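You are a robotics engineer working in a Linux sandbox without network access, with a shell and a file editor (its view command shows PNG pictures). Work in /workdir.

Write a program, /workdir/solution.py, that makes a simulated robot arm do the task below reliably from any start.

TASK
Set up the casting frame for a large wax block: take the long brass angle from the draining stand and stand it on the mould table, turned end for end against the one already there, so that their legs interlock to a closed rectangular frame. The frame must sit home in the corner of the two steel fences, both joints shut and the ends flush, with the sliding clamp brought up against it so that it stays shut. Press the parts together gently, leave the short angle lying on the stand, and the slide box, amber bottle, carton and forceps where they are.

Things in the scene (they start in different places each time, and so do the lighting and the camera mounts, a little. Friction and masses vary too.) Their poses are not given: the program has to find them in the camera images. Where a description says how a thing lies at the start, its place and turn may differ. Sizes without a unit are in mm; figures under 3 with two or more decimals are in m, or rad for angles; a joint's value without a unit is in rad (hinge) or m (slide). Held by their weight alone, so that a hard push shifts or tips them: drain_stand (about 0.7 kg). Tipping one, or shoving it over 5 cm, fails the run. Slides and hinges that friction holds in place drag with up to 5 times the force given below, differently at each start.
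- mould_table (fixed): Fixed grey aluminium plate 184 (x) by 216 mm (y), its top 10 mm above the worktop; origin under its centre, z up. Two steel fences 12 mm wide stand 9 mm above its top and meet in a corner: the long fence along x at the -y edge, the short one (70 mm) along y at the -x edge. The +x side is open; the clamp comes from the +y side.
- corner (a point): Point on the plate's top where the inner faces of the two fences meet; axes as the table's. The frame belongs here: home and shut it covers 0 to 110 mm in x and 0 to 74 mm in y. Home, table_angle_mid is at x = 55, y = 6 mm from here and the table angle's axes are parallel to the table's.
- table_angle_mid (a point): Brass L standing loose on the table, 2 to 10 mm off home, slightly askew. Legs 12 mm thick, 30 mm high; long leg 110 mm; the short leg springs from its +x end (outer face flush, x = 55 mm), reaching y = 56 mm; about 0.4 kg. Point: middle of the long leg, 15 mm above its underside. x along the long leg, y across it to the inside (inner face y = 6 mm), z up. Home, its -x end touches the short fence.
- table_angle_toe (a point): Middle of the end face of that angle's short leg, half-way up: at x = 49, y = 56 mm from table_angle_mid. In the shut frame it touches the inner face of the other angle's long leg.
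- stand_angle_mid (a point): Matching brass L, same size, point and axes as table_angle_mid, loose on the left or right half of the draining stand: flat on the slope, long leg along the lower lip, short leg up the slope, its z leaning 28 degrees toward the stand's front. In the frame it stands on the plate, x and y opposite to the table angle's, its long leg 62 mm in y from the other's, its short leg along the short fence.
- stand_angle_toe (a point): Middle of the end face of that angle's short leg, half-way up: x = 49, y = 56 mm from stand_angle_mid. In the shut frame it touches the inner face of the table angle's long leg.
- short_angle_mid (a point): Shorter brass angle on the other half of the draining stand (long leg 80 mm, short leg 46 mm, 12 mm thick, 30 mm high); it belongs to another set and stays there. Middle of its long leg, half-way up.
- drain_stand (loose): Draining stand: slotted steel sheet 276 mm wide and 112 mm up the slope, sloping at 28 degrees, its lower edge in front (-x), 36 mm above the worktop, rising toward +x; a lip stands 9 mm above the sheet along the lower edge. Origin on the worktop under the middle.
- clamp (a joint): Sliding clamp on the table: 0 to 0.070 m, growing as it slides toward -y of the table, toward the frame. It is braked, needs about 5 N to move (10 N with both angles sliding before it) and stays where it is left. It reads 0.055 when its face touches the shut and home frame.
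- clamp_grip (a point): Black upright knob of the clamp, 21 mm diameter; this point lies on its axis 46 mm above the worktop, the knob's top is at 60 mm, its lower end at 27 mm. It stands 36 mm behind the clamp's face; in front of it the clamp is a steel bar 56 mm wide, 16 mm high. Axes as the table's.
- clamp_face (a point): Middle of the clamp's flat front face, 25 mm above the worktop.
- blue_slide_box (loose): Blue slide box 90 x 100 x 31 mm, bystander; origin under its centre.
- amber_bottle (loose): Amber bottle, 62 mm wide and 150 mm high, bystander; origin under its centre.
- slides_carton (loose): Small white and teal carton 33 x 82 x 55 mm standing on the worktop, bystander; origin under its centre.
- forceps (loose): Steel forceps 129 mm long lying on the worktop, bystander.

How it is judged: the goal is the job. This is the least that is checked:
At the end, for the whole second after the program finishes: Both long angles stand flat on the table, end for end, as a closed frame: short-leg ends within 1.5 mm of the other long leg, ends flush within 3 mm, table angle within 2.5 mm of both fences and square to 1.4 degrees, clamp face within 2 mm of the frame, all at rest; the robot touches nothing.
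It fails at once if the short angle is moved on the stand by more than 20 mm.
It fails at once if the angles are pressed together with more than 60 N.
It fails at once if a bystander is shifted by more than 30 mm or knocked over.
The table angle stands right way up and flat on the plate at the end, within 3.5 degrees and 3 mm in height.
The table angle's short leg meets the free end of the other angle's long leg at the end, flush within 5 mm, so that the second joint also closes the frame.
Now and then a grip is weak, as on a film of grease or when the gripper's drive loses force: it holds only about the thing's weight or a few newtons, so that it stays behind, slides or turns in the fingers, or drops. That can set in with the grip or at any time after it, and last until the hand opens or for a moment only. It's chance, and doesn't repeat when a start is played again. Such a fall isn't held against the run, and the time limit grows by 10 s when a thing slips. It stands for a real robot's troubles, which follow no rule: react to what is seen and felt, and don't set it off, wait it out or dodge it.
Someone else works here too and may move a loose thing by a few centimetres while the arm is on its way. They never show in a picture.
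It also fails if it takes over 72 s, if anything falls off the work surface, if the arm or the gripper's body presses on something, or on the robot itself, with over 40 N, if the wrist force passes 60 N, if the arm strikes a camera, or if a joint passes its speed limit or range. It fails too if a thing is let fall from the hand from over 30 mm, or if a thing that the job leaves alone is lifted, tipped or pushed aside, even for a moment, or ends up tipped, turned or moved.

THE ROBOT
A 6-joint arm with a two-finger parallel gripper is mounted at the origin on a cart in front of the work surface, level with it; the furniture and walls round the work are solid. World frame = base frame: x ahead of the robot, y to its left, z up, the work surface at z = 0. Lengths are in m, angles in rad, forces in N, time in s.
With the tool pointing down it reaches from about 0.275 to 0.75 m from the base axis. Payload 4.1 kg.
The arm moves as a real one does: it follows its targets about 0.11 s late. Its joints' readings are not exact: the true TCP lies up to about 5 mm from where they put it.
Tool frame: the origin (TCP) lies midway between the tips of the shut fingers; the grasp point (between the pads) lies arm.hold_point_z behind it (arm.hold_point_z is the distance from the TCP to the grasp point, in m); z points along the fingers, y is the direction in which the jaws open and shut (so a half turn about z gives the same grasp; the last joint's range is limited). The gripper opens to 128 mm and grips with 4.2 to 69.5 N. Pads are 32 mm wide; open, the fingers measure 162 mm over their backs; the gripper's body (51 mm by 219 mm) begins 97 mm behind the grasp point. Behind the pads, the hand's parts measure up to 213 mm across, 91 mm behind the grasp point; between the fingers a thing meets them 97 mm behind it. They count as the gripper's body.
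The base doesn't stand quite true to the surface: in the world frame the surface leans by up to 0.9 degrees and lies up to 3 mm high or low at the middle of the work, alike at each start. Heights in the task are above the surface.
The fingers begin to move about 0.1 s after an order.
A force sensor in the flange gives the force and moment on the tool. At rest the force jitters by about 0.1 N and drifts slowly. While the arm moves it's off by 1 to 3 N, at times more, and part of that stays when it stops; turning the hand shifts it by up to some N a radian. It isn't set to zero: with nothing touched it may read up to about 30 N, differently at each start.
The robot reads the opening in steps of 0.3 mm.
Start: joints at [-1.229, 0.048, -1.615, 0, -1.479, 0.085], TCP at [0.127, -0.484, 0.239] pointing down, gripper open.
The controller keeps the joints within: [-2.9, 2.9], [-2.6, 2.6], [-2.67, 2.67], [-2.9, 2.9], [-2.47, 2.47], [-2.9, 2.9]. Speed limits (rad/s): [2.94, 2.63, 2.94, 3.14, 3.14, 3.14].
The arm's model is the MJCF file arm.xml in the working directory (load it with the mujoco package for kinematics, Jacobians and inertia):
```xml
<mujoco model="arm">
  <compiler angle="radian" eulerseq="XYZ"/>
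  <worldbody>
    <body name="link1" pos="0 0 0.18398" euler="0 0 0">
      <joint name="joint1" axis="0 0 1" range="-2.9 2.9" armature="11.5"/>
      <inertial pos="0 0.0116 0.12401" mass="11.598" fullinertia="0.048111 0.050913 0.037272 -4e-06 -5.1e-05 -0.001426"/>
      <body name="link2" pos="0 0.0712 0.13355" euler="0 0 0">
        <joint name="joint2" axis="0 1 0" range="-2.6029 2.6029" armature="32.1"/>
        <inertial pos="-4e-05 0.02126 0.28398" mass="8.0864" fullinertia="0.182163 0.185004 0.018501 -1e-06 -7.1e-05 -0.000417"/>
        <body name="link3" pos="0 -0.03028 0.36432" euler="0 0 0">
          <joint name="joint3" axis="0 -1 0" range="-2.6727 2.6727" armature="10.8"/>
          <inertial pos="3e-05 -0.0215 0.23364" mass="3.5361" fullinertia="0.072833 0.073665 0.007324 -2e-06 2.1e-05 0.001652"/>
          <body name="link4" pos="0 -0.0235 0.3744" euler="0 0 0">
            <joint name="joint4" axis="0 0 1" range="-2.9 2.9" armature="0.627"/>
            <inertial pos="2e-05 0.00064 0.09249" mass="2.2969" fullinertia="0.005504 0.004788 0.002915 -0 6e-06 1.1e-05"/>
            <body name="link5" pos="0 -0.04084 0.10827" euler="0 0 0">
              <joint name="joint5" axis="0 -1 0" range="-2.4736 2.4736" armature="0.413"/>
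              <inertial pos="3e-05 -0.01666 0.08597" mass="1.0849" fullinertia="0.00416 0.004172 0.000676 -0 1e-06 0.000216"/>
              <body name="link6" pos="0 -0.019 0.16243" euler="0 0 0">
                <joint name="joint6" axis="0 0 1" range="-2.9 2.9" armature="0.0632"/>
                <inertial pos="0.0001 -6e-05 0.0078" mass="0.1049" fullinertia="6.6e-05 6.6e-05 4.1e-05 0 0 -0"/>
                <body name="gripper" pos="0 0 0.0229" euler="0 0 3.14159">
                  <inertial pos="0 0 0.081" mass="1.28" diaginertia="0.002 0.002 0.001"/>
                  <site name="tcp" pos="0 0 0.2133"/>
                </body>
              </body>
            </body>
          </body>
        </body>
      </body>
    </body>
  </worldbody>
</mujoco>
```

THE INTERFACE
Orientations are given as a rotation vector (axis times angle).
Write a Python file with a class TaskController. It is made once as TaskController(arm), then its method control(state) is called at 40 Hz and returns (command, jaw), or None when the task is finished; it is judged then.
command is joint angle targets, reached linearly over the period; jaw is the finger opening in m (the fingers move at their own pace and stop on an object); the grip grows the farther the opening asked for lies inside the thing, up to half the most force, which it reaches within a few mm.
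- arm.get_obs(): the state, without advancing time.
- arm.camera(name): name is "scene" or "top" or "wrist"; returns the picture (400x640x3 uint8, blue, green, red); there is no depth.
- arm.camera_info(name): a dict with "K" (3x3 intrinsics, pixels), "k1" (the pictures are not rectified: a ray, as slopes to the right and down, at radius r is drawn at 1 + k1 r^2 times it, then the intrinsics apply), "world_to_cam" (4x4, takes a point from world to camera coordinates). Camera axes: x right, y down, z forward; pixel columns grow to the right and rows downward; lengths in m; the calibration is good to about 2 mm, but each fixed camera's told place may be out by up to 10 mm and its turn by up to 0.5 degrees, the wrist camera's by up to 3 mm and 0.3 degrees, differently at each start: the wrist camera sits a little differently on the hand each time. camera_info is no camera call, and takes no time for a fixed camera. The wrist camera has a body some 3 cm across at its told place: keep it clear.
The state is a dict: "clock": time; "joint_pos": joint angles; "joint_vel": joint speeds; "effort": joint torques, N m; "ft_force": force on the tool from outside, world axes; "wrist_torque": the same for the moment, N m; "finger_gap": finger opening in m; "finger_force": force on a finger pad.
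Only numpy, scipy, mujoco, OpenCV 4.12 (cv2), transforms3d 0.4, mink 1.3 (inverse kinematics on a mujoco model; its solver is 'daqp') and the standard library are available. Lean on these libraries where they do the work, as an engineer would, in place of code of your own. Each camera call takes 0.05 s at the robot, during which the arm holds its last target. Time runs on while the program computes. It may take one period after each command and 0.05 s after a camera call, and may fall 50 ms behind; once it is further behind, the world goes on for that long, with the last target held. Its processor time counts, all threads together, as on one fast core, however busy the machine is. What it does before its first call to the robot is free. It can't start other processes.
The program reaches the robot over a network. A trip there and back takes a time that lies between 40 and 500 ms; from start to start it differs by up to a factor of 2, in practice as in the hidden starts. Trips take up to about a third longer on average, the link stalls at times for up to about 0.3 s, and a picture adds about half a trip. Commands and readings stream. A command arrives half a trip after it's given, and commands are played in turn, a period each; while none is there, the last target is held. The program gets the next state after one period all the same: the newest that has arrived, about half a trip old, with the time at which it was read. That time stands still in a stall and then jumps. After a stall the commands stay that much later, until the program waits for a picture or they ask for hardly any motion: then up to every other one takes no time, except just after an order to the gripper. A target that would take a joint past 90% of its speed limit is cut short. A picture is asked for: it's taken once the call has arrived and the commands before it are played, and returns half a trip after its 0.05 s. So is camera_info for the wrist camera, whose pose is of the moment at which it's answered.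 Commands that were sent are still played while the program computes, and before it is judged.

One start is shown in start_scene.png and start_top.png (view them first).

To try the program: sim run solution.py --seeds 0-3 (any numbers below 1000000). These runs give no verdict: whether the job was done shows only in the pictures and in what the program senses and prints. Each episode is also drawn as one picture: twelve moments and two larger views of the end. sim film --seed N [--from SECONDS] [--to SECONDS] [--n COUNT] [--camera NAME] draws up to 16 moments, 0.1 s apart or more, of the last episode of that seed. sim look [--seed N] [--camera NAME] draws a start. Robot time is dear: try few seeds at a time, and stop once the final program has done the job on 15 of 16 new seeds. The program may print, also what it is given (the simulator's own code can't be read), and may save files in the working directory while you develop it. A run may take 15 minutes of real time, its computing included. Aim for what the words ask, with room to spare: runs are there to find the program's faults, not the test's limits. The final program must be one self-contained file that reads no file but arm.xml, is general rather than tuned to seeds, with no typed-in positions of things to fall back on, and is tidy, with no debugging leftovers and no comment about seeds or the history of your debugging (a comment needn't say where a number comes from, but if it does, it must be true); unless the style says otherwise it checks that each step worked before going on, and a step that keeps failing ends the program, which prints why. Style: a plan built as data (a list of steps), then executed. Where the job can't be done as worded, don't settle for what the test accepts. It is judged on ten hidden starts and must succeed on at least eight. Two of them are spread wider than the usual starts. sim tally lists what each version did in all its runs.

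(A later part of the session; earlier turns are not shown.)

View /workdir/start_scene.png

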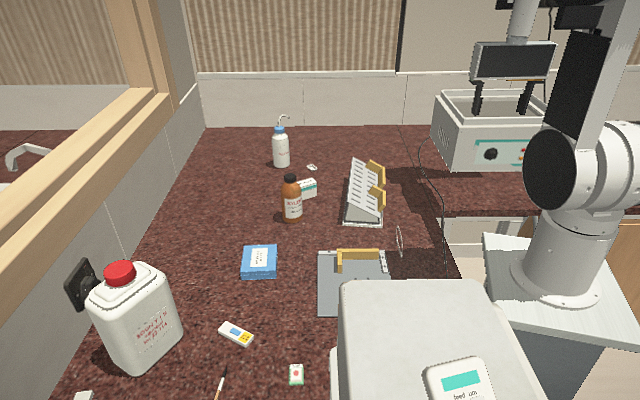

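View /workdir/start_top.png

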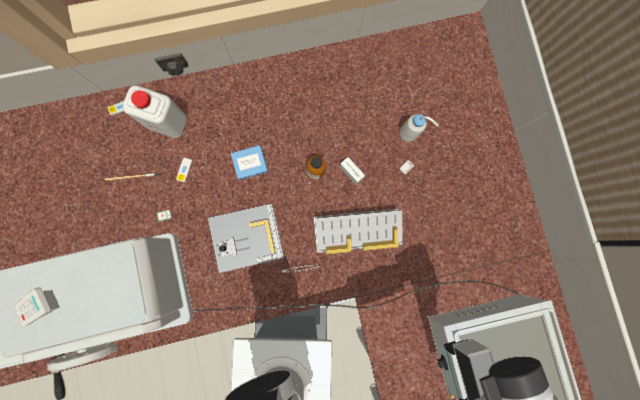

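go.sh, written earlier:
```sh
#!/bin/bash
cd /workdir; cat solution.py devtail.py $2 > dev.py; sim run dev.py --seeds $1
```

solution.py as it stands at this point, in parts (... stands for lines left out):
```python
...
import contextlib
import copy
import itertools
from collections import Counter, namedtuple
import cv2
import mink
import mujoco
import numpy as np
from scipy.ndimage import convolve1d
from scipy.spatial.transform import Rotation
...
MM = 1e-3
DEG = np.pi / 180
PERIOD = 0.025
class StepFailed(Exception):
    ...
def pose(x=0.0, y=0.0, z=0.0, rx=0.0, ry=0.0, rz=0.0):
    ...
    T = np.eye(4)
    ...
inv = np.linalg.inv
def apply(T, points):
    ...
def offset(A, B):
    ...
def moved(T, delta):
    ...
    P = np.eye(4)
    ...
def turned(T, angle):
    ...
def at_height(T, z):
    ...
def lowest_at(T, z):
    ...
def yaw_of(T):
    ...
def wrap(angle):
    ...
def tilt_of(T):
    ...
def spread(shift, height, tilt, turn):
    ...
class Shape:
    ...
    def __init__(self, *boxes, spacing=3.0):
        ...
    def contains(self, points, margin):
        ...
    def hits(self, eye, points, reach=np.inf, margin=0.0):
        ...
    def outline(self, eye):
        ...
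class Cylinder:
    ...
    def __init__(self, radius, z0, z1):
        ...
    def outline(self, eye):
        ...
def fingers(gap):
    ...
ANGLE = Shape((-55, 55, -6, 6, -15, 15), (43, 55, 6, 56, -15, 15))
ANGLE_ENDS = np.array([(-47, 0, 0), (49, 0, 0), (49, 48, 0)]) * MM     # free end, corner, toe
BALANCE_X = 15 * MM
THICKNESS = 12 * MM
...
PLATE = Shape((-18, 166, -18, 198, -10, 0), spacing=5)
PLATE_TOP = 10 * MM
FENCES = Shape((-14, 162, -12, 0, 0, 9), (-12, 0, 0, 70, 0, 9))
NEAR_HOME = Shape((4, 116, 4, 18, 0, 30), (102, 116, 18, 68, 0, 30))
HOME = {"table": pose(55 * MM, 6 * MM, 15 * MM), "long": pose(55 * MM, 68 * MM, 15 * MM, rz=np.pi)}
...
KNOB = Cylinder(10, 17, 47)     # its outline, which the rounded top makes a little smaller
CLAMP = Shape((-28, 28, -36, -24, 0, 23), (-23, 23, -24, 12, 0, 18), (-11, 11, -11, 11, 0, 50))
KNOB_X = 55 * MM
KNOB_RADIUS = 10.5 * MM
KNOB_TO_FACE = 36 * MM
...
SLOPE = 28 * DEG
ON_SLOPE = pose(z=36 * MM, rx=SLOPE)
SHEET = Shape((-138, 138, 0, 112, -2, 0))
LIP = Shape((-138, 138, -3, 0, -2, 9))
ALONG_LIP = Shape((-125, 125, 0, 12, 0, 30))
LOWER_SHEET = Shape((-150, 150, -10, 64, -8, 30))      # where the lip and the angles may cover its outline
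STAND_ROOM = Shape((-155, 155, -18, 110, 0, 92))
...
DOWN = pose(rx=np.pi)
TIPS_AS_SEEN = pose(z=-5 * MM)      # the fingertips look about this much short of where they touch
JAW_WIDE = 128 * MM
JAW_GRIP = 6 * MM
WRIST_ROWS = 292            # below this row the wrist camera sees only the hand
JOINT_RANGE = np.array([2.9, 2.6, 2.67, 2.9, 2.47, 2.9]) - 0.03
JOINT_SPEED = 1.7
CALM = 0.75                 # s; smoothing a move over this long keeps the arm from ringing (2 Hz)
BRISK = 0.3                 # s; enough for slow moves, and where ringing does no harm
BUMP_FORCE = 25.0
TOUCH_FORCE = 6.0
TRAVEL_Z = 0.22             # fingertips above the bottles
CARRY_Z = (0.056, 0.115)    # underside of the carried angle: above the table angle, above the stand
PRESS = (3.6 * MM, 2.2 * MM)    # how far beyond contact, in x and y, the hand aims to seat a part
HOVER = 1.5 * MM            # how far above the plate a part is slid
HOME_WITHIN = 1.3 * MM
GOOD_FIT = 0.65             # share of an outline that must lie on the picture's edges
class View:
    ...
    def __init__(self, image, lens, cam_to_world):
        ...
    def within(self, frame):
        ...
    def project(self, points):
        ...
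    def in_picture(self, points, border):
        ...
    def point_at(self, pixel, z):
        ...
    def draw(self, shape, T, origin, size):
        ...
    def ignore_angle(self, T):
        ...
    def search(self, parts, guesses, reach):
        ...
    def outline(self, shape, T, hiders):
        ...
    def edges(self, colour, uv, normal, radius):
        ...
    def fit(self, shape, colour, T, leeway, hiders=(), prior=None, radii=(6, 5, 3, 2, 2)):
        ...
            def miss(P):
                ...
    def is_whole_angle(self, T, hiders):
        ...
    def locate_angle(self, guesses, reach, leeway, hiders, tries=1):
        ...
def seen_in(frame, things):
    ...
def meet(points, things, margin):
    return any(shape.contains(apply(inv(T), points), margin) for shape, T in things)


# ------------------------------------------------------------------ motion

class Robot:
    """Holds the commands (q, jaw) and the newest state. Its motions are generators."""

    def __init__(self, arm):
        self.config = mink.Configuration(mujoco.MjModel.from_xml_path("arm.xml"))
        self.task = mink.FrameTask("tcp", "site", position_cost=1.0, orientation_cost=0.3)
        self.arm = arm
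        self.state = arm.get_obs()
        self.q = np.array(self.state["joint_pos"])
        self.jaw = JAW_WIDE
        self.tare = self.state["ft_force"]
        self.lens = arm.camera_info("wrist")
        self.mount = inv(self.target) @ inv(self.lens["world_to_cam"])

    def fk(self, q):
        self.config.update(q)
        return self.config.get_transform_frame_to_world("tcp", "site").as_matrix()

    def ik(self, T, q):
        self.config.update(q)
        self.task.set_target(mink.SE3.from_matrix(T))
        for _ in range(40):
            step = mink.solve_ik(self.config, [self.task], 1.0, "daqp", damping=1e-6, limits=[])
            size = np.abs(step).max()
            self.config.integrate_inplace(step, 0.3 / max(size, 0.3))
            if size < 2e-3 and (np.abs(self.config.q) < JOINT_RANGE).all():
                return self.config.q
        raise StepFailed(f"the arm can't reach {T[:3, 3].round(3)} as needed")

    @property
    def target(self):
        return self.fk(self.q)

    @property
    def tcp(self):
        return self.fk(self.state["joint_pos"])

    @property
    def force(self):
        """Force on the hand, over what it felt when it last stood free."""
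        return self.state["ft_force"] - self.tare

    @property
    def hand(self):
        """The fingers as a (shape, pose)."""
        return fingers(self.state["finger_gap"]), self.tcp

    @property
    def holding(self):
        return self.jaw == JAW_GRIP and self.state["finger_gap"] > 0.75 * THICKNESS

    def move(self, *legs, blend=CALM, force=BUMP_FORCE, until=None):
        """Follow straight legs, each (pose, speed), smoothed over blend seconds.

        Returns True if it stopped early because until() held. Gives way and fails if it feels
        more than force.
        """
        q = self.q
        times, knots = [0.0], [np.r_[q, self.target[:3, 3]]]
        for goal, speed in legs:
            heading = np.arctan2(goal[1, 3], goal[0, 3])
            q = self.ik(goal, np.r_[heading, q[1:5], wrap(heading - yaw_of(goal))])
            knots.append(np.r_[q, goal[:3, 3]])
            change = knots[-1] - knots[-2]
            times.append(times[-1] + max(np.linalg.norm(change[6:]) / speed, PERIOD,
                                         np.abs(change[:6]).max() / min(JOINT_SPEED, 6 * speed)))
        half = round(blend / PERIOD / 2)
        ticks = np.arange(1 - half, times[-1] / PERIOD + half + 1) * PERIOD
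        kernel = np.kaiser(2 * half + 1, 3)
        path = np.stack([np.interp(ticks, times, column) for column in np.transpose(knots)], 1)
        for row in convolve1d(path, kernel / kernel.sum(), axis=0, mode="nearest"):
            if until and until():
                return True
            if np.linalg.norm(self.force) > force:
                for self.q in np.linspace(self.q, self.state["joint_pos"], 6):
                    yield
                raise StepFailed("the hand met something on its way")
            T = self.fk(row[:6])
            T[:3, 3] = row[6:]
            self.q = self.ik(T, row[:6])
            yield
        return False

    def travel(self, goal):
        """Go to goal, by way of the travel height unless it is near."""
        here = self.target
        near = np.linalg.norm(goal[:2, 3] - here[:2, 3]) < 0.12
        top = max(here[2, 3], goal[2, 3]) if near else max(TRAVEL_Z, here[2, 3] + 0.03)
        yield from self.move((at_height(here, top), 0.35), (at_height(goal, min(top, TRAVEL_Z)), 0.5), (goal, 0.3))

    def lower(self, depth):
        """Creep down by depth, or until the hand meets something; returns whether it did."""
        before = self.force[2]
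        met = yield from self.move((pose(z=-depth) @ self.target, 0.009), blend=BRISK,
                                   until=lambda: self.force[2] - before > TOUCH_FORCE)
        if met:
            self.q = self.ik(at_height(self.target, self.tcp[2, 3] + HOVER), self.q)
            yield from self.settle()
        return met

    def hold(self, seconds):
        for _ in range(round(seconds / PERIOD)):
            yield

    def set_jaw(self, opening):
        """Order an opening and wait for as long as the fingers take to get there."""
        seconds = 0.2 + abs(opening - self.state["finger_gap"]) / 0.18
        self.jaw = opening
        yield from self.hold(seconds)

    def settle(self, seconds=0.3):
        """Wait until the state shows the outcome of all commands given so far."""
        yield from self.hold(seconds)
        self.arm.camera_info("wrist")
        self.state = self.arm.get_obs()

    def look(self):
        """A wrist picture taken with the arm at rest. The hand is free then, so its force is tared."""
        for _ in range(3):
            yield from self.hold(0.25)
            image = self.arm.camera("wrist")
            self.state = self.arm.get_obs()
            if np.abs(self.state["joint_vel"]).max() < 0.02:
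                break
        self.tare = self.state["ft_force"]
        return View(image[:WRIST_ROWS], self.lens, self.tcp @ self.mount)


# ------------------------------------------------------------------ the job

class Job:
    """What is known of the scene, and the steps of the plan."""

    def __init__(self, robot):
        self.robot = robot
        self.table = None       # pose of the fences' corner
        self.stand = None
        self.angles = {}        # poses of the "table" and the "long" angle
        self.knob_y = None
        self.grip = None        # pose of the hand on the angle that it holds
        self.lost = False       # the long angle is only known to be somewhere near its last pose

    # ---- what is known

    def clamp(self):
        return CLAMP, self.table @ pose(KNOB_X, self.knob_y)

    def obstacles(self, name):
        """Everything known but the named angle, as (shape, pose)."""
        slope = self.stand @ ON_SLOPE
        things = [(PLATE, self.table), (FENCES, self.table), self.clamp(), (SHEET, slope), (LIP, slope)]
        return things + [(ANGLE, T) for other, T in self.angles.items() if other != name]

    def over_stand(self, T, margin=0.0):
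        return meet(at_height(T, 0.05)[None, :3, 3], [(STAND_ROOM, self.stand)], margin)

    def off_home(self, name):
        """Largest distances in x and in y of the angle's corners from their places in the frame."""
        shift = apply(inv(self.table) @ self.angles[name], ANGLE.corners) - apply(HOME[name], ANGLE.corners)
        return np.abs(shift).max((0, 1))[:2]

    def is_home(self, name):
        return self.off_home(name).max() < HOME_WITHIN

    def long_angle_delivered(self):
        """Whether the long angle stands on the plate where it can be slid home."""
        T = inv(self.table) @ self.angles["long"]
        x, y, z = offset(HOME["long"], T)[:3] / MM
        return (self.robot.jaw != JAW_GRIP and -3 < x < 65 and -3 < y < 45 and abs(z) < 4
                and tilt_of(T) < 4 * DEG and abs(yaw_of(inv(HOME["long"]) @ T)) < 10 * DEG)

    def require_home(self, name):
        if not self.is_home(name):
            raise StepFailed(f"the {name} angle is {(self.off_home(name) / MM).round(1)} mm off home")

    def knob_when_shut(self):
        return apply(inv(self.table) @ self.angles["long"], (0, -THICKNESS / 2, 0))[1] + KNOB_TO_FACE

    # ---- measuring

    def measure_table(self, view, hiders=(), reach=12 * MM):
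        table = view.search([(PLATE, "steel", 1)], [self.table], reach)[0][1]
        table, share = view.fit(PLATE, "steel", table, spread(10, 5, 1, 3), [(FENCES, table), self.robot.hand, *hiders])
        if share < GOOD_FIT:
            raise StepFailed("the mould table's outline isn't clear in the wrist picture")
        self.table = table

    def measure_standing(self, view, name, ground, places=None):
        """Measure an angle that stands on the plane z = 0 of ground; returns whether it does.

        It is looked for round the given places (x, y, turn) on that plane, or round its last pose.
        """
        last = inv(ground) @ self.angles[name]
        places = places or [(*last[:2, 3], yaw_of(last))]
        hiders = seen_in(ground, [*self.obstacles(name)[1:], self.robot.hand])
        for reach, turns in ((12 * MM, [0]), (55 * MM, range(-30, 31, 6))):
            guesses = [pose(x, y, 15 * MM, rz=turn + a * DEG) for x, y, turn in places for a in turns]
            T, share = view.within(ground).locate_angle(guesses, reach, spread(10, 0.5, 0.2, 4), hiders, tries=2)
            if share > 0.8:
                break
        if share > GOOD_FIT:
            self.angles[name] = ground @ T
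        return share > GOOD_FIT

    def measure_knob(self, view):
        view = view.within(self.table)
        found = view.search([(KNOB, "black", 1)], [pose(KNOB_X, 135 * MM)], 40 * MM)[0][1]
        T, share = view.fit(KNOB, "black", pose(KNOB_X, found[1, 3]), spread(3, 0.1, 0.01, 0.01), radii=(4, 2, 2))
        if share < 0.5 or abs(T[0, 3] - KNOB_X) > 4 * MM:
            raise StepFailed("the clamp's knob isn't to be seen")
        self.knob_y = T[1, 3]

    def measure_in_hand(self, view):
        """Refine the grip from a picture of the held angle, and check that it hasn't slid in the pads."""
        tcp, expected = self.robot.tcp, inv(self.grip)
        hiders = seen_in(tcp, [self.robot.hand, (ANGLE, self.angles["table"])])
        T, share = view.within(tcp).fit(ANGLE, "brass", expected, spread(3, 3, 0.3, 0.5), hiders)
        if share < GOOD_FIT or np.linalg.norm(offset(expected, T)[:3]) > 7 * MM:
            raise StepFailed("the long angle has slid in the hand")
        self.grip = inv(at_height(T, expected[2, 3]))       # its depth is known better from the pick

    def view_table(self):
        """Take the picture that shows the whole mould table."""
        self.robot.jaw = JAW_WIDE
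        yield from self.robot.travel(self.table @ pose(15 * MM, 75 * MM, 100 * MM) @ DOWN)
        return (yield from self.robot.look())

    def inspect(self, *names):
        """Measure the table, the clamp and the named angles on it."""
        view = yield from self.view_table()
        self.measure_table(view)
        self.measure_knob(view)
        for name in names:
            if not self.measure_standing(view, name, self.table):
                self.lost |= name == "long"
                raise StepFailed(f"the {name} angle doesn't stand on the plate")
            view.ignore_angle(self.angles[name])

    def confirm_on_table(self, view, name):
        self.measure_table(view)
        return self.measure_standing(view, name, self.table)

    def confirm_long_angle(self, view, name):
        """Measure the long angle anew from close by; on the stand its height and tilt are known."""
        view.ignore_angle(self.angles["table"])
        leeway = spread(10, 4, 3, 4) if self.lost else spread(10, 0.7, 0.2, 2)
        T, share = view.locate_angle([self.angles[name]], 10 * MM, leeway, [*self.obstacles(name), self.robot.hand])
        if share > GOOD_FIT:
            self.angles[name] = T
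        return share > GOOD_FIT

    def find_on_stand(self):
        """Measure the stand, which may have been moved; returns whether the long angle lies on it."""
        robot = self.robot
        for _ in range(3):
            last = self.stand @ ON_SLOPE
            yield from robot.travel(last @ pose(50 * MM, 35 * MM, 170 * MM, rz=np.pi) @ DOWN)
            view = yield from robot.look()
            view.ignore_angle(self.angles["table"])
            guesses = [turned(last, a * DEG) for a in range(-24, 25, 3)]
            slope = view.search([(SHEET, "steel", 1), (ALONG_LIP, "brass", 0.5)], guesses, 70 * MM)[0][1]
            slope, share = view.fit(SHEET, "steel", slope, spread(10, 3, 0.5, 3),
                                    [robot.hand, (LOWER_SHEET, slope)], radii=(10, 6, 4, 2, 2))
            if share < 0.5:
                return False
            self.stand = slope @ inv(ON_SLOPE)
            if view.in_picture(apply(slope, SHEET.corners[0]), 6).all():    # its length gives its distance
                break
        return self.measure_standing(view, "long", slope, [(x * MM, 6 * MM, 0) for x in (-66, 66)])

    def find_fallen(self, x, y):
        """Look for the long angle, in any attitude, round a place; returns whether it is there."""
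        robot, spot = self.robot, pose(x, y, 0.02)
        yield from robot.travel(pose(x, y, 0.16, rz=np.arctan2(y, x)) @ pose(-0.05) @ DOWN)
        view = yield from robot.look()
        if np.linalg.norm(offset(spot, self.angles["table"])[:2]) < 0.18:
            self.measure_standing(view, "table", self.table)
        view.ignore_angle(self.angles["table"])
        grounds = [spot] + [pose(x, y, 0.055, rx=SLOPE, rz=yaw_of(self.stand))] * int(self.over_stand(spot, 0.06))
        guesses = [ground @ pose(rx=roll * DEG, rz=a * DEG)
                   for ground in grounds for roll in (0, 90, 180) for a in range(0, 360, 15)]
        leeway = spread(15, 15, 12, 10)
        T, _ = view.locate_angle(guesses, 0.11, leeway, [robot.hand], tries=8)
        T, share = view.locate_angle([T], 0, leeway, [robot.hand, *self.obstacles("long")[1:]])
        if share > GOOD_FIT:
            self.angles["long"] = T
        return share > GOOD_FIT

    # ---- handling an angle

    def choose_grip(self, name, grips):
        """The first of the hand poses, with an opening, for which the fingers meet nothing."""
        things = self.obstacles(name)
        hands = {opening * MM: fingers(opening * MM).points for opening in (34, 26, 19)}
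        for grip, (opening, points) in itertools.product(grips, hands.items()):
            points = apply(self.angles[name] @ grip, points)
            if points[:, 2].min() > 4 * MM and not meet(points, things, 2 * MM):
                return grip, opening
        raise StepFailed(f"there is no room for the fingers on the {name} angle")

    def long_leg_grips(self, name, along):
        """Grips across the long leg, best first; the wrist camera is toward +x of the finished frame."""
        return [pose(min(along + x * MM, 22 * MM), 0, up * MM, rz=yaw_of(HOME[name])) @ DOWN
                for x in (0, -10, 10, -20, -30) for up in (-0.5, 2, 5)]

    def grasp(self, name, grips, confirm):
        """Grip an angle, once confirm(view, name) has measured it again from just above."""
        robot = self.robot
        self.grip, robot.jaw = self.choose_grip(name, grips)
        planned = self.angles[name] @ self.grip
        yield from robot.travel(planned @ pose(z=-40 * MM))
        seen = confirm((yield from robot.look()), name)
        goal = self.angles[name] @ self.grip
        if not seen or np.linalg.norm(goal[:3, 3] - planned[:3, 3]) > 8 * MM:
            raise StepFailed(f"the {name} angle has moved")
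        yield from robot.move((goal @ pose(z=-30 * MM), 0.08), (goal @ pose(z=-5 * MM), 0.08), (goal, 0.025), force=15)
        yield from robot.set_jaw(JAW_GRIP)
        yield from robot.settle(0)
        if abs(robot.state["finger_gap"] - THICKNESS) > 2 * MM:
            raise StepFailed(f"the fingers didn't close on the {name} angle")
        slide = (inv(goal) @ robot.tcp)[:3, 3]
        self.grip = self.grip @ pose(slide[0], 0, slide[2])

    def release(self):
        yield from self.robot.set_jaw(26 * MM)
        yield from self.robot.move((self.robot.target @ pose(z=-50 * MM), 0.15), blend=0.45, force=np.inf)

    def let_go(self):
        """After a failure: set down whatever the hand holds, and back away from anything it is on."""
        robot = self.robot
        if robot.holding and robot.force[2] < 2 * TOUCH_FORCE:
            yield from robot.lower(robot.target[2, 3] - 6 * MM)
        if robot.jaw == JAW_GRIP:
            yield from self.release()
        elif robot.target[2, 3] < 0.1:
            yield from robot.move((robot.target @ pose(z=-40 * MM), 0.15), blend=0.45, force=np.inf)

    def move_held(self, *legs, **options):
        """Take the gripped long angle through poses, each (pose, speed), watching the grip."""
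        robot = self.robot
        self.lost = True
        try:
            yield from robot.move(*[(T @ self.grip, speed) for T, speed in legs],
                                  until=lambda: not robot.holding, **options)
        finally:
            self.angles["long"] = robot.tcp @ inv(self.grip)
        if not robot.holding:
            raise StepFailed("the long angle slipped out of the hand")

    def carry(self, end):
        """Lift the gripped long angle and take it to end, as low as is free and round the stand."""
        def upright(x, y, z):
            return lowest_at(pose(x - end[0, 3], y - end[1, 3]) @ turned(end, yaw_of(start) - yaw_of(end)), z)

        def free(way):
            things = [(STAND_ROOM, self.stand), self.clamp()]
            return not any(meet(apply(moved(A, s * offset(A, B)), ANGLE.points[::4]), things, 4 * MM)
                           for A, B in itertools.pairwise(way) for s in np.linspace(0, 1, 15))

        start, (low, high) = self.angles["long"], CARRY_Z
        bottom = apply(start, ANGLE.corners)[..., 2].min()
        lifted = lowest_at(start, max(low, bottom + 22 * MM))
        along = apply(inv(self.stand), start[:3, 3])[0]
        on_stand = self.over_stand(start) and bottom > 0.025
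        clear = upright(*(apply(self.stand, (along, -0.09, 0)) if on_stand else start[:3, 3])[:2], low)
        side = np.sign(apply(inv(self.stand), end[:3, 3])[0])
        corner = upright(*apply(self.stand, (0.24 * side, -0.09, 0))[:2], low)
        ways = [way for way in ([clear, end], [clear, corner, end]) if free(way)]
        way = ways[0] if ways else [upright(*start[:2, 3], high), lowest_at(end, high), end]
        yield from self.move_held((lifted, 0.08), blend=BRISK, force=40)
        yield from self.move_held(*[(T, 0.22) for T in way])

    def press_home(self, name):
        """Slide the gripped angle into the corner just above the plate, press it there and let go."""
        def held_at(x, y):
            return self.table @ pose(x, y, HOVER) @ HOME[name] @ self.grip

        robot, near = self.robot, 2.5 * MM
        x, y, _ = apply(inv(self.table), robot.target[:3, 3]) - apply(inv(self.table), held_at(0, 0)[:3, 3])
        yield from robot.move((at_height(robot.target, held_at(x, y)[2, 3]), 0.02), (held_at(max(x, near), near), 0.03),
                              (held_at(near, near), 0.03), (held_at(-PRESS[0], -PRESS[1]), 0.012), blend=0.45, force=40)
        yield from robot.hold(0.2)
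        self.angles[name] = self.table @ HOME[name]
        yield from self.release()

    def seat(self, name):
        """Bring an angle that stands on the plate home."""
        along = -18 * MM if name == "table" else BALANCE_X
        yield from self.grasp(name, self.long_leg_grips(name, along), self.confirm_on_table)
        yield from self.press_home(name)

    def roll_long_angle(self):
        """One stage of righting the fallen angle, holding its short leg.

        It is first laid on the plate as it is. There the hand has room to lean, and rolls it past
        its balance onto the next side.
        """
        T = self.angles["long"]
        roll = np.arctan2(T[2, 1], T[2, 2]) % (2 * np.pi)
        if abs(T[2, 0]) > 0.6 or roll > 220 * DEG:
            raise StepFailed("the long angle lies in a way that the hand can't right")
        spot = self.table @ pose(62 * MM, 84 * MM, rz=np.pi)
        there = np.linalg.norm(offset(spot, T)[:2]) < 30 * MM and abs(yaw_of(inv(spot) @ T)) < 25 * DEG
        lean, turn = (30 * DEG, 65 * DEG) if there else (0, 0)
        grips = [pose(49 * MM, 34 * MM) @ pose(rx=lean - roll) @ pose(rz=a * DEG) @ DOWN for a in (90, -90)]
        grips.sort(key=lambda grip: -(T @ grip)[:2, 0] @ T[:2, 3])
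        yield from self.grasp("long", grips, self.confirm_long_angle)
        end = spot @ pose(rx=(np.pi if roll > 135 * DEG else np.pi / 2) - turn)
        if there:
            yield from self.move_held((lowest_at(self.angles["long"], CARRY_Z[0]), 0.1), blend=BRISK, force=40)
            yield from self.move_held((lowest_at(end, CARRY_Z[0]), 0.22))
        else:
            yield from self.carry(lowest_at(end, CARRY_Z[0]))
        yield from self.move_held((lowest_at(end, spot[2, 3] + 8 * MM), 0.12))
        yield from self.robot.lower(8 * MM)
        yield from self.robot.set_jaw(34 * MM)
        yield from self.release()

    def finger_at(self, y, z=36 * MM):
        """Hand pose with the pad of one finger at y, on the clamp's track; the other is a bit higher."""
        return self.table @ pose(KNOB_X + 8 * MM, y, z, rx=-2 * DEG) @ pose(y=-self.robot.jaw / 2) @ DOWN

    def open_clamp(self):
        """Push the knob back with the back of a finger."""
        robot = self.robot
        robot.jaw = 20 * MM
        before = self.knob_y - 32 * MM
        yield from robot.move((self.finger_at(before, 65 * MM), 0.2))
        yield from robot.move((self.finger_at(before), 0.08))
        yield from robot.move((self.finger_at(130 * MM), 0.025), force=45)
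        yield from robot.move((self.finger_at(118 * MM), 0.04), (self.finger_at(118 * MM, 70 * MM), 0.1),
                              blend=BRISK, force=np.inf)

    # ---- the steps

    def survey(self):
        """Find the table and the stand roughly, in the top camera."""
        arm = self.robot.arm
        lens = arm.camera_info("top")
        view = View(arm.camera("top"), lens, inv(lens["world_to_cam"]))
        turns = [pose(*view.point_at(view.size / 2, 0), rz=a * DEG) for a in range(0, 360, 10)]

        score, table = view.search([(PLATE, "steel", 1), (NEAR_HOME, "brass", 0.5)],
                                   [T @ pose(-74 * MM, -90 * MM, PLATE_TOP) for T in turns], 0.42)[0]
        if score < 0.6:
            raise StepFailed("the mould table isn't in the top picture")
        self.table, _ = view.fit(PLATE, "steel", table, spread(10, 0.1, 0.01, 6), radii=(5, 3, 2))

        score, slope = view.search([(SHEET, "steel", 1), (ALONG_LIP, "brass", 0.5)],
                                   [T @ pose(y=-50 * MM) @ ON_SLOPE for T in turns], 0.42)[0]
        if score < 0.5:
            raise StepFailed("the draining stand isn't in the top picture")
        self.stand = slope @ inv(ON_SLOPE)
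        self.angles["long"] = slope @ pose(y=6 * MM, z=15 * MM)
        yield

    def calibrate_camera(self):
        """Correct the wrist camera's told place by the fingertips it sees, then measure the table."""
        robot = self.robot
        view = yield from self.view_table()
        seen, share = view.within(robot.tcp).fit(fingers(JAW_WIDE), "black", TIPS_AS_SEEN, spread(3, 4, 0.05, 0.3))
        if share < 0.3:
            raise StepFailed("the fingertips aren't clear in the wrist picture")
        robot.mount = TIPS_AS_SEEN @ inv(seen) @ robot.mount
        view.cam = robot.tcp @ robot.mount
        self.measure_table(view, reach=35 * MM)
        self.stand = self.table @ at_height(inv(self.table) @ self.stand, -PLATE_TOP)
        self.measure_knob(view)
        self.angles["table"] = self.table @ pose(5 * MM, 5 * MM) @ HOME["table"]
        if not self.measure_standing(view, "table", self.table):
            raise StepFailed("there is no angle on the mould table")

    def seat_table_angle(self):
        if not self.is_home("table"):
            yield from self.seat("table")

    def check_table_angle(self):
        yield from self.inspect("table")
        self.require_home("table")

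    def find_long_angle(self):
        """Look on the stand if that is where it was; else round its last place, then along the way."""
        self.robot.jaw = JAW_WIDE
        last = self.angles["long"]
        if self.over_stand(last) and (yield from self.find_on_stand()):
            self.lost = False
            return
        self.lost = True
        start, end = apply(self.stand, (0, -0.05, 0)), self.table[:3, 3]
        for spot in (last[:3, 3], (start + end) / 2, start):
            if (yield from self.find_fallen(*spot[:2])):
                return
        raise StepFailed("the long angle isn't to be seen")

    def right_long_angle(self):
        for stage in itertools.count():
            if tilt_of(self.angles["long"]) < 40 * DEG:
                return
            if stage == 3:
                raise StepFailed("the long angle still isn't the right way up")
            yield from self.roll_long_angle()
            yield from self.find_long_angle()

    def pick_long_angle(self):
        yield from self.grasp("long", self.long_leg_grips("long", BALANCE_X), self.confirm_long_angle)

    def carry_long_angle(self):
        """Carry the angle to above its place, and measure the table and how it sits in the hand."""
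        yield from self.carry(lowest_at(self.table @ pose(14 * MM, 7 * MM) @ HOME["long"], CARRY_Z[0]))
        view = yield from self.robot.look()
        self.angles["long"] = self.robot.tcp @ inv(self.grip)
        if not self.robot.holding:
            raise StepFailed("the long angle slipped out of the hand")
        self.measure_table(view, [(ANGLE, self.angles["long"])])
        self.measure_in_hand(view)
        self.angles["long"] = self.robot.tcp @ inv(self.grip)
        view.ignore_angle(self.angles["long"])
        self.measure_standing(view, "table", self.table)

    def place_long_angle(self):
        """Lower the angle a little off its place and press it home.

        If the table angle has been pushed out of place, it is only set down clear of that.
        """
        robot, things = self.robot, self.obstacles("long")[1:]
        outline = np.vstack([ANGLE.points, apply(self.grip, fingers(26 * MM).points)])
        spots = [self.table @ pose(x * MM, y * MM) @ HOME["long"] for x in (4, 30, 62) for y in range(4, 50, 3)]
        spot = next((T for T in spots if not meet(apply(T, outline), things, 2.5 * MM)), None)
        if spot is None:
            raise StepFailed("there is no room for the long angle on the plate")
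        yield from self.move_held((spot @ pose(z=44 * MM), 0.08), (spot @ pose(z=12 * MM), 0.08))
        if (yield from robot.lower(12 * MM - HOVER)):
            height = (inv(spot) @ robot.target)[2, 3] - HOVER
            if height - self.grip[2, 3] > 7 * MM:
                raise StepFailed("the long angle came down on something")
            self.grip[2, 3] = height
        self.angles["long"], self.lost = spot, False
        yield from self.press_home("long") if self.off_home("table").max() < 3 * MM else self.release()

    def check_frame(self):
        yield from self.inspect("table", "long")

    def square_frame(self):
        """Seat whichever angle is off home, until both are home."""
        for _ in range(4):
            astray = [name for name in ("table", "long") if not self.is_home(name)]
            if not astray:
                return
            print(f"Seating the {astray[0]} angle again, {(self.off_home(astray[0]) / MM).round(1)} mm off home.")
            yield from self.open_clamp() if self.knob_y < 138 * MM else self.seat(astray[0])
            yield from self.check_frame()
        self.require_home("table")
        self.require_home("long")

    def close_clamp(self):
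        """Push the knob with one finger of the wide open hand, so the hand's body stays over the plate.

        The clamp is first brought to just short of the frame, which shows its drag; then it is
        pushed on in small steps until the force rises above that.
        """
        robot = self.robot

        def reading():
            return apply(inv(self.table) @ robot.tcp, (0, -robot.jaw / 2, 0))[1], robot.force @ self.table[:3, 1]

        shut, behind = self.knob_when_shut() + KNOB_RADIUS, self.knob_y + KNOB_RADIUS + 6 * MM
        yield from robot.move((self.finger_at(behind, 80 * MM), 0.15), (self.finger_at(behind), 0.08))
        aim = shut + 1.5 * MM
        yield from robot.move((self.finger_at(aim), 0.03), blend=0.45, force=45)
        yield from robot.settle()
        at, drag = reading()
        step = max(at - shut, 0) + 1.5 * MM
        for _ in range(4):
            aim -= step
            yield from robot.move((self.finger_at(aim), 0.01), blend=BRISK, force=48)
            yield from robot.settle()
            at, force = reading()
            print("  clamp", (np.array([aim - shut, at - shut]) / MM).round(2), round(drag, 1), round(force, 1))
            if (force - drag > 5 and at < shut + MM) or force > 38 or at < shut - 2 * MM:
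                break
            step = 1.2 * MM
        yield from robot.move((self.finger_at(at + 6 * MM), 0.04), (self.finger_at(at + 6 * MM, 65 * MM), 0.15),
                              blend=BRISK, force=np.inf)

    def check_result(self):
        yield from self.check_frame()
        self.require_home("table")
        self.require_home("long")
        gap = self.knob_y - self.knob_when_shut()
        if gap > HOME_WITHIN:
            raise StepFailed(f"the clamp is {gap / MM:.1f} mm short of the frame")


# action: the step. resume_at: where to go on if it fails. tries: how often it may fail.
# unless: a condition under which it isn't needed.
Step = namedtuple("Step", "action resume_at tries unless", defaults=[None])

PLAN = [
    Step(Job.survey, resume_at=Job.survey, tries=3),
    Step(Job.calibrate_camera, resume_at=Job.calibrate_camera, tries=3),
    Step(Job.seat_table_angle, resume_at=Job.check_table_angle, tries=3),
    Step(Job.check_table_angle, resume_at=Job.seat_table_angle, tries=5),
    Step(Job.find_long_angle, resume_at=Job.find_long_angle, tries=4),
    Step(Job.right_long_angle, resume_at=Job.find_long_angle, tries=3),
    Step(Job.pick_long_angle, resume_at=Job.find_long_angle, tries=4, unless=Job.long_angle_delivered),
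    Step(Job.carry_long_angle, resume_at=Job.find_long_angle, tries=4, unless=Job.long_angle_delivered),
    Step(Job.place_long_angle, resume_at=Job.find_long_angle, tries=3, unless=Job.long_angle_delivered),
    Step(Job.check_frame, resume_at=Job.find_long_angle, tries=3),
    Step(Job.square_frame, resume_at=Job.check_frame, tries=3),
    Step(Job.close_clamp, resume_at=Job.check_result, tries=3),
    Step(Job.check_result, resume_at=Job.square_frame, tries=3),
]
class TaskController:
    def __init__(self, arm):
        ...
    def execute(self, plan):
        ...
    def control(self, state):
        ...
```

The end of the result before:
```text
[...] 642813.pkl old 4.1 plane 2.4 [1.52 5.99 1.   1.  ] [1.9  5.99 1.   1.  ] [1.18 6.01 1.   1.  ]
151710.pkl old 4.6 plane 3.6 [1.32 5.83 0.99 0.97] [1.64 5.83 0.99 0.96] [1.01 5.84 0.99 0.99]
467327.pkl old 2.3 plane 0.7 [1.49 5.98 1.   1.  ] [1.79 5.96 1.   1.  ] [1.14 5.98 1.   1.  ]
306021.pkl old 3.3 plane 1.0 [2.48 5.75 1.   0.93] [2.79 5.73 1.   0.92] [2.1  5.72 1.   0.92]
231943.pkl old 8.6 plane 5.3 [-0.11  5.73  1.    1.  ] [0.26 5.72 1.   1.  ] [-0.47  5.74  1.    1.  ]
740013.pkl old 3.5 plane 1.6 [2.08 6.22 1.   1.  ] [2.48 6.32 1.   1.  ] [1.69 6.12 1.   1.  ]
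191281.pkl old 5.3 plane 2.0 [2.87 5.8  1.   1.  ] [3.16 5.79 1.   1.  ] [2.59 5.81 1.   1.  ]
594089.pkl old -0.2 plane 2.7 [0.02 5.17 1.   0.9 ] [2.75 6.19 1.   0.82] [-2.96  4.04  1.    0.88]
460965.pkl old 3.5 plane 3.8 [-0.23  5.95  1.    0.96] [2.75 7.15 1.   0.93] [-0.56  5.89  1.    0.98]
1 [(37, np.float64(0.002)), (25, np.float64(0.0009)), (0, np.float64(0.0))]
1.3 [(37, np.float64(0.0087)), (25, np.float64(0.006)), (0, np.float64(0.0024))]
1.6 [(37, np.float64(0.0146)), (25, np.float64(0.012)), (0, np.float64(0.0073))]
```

```bash
cd /workdir; python - <<'E'
s=open('solution.py').read()
def rep(a,b,n=1):
    global s
    assert s.count(a)==n,(a,s.count(a)); s=s.replace(a,b)
rep("for T in turns], 0.42)","for T in turns], 0.5)",2)
rep("robot.settle(0)","robot.settle(0.1)")
rep('''            print("  clamp", (np.array([aim - shut, at - shut]) / MM).round(2), round(drag, 1), round(force, 1))\n''','')
open('solution.py','w').write(s)
E
cat > moved.py <<'E'

def _ins(after,f):
    i=[s.action.__name__ for s in PLAN].index(after); PLAN.insert(i+1,Step(f,f,1))
DONE=set()
def wrong_stand(job):
    D=job.stand@pose(.04,-.03,rz=12*DEG)@inv(job.stand); job.stand=D@job.stand; job.angles['long']=D@job.angles['long']; yield
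def shove_a(job):
    if 'a' in DONE: return
    DONE.add('a'); r=job.robot
    yield from job.grasp('table',job.long_leg_grips('table',0),job.confirm_on_table)
    yield from r.move((job.table@pose(.012,.024,.002)@HOME['table']@pose(rz=6*DEG)@job.grip,.05))
    yield from job.release(); job.angles['table']=job.table@HOME['table']
def wrong_b(job):
    if 'b' in DONE: return
    DONE.add('b'); D=job.stand@pose(.028,.01)@inv(job.stand); job.stand=D@job.stand; job.angles['long']=D@job.angles['long']; yield
PLAN[:]=[s for s in PLAN if s.action.__name__ not in('seat_table_angle','check_table_angle')]
_ins('survey',wrong_stand); _ins('calibrate_camera',shove_a); _ins('right_long_angle',wrong_b)
E
cat > reopen.py <<'E'

def reopen(job):
    job.angles['long']=job.angles['long']@pose(.002)
    yield from job.square_frame(); print('knob',job.knob_y); yield from job.close_clamp(); yield from job.check_result()
PLAN.append(Step(dwrap(reopen),reopen,1))
E
./go.sh 18 moved.py; echo 3.3 > drop_at; cat drop.py reopen.py > both.py; ./go.sh 19 both.py
```

```text
seed 18: ran (11.79 s, 0.25 s of it while the program computed)
  peaks (forces smoothed over 0.04 s; joint_speed as a share of its limit): {'wrist_N': 8.92, 'joint_speed': 0.47}
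  printed:
      log /workdir/d/r_87456280097.pkl
      [3.9] calibrate_camera fingers [-0.66 -0.33 -5.44  0.09] table [549.6  152.99  10.52  -0.31  -0.08 -14.94] A [65.2  10.12  0.44] knob 160.2 f0.71 p1.00 k1.00 a0.99
      [9.7] find_long_angle B [ 488.72 -288.5    52.06   28.      0.    -68.  ] on sheet [ 0.02  4.58 12.34  0.  ] stand moved [ 39.98 -30.     3.02  12.  ] p0.96 a1.00
    9.7 s, find_long_angle: the arm can't reach [ 0.46 -0.35  0.22] as needed.
      [10.4] find_long_angle B [ 488.72 -288.5    52.06   28.      0.    -68.  ] on sheet [ 0.02  4.58 12.34  0.  ] stand moved [ 39.98 -30.     3.02  12.  ] p0.96 a1.00
    10.4 s, find_long_angle: the arm can't reach [ 0.46 -0.35  0.22] as needed.
      [10.4] find_long_angle B [ 488.72 -288.5    52.06   28.      0.    -68.  ] on sheet [ 0.02  4.58 12.34  0.  ] stand moved [ 39.98 -30.     3.02  12.  ] p0.96 a1.00
    10.4 s, find_long_angle: the arm can't reach [ 0.46 -0.35  0.22] as needed.
      [10.4] find_long_angle B [ 488.72 -288.5    52.06   28.      0.    -68.  ] on sheet [ 0.02  4.58 12.34  0.  ] stand moved [ 39.98 -30.     3.02  12.  ] p0.96 a1.00
    10.4 s, find_long_angle: the arm can't reach [ 0.46 -0.35  0.22] as needed.
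    Giving up: find_long_angle failed 4 times.
seed 18 drawn, picture: /workdir/pics/film_27_18.png
1 run
seed 19: ran (59.03 s, 1.16 s of it while the program computed)
  peaks (forces smoothed over 0.04 s; joint_speed as a share of its limit): {'wrist_N': 17.96, 'joint_speed': 0.56}
  printed:
      log /workdir/d/r_581972474.pkl
      [3.7] calibrate_camera fingers [ 0.49 -2.19 -3.66  0.16] table [446.61 117.6   10.19  -0.4   -0.18 -15.75] A [60.44 10.56  0.3 ] knob 162.2 f0.77 p0.99 k1.00 a0.99
      [11.3] check_table_angle A [55.63  5.98  0.28] p0.99 k1.00 a1.00
      [14.2] find_long_angle B [ 471.4   -78.44   55.75   28.01   -0.05 -114.72] on sheet [-70.69   6.01  14.84   0.07] stand moved [12.8  -6.27  3.81 -4.77] s1.00 a0.99 a0.54
      [18.3] pick_long_angle B [ 471.76  -78.34   55.2    27.91   -0.04 -114.88] on sheet [-70.92   6.    14.23  -0.07] stand moved [12.8  -6.27  3.81 -4.77] a1.00
      DROP after 3.30
      [21.9] carry_long_angle inhand [14.72 -0.05  0.4   0.13  0.   -0.25] p1.00 a0.97 a0.99
    22.2 s, place_long_angle: the long angle slipped out of the hand.
      [25.0] find_long_angle B [529.54 184.91  24.84   0.35  -1.53 165.15] on sheet [-334.17  -59.33   14.61  -78.63] stand moved [12.8  -6.27  3.81 -4.77] a1.00 a1.00 a0.74 a0.62 a0.64 a0.63 a0.69 a1.00 a1.00 a1.00
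      [27.0] check_frame A [55.79  5.99  0.33] B [61.63 88.1   1.  ] knob 162.3 p0.99 k1.00 a0.99 a0.92
    Seating the long angle again, [ 7.6 21.1] mm off home.
      [42.7] check_result A [55.74  5.62  0.09] B [55.45 67.96  0.17] knob 110.2 p1.00 k0.95 a0.99 a0.87
    Seating the long angle again, [1.6 0.2] mm off home.
    knob 0.155371975027863
    57.6 s: the frame is home, shut and clamped.
seed 19 drawn, picture: /workdir/pics/film_28_19.png
1 run
```

```bash
cd /workdir; cat > t14.py <<'E'
import solution as S
from solution import *
np.set_printoptions(precision=0,suppress=True,linewidth=170)
class A:
    def get_obs(s): return dict(joint_pos=np.array([-1.229,.048,-1.615,0,-1.479,.085]),ft_force=np.zeros(3))
    def camera_info(s,n): return dict(world_to_cam=np.eye(4))
r=Robot(A()); S.JOINT_RANGE=np.full(6,9.)
def q(T):
    h=np.arctan2(T[1,3],T[0,3]); return np.degrees(r.ik(T,np.r_[h,r.q[1:5],wrap(h-yaw_of(T))]))
for x,y in((.42,-.32),(.45,-.25),(.45,-.15),(.55,-.3),(.55,-.17),(.62,-.3)):
  for yaw in(10,20,30,40):
    sl=pose(x,y,rz=(yaw-90)*DEG)@ON_SLOPE
    G=lambda p: sl@pose(.085,.006,.015,rz=np.pi)@DOWN@pose(ry=p*DEG)
    print(x,y,yaw,'view',q(sl@pose(.05,.035,.17,rz=np.pi)@DOWN)[3:],'above',q(G(0)@pose(z=-.04))[3:],'grasp',q(G(0))[3:],'pitch',q(G(-15))[5].round(),q(G(15))[5].round())
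E
python t14.py
```

```text
0.42 -0.32 10 view [  28.  -70. -168.] above [  31.  -58. -174.] grasp [  32.  -53. -175.] pitch -168.0 -176.0
0.42 -0.32 20 view [  29.  -75. -177.] above [  31.  -63. -182.] grasp [  32.  -59. -182.] pitch -182.0 -181.0
0.42 -0.32 30 view [  28.  -80. -185.] above [  30.  -69. -189.] grasp [  31.  -64. -189.] pitch -193.0 -186.0
0.42 -0.32 40 view [  28.  -85. -192.] above [  29.  -74. -195.] grasp [  30.  -70. -195.] pitch -202.0 -191.0
0.45 -0.25 10 view [  27.  -67. -159.] above [  31.  -53. -167.] grasp [  32.  -49. -168.] pitch -152.0 -172.0
0.45 -0.25 20 view [  28.  -71. -170.] above [  31.  -59. -176.] grasp [  33.  -54. -177.] pitch -171.0 -178.0
0.45 -0.25 30 view [  29.  -76. -179.] above [  31.  -64. -184.] grasp [  32.  -60. -184.] pitch -185.0 -183.0
0.45 -0.25 40 view [  28.  -81. -187.] above [  30.  -69. -190.] grasp [  31.  -65. -191.] pitch -196.0 -188.0
0.45 -0.15 10 view [  24.  -64. -147.] above [  29.  -49. -157.] grasp [  31.  -44. -158.] pitch -124.0 -169.0
0.45 -0.15 20 view [  27.  -68. -160.] above [  31.  -54. -168.] grasp [  33.  -49. -169.] pitch -152.0 -175.0
0.45 -0.15 30 view [  28.  -73. -171.] above [  32.  -59. -178.] grasp [  33.  -54. -178.] pitch -172.0 -180.0
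0.45 -0.15 40 view [  29.  -77. -180.] above [  31.  -64. -185.] grasp [  33.  -59. -186.] pitch -186.0 -185.0
0.55 -0.3 10 view [  26.  -64. -155.] above [  29.  -53. -161.] grasp [  30.  -50. -161.] pitch -146.0 -165.0
0.55 -0.3 20 view [  27.  -70. -165.] above [  30.  -60. -170.] grasp [  31.  -56. -170.] pitch -165.0 -171.0
0.55 -0.3 30 view [  28.  -76. -174.] above [  30.  -66. -177.] grasp [  31.  -63. -178.] pitch -178.0 -176.0
0.55 -0.3 40 view [  28.  -82. -181.] above [  29.  -73. -184.] grasp [  30.  -69. -185.] pitch -189.0 -180.0
0.55 -0.17 10 view [  22.  -59. -142.] above [  27.  -46. -150.] grasp [  29.  -42. -152.] pitch -118.0 -162.0
0.55 -0.17 20 view [  26.  -64. -155.] above [  30.  -52. -162.] grasp [  31.  -48. -163.] pitch -145.0 -168.0
0.55 -0.17 30 view [  28.  -69. -166.] above [  31.  -58. -171.] grasp [  32.  -54. -172.] pitch -165.0 -173.0
0.55 -0.17 40 view [  28.  -75. -175.] above [  31.  -64. -179.] grasp [  32.  -60. -180.] pitch -179.0 -178.0
0.62 -0.3 10 view [  24.  -63. -149.] above [  27.  -53. -155.] grasp [  28.  -50. -155.] pitch -137.0 -160.0
0.62 -0.3 20 view [  26.  -69. -160.] above [  29.  -60. -164.] grasp [  29.  -57. -164.] pitch -157.0 -165.0
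0.62 -0.3 30 view [  28.  -76. -168.] above [  29.  -67. -172.] grasp [  30.  -64. -172.] pitch -171.0 -169.0
0.62 -0.3 40 view [  28.  -83. -176.] above [  29.  -74. -179.] grasp [  29.  -71. -179.] pitch -182.0 -173.0
```

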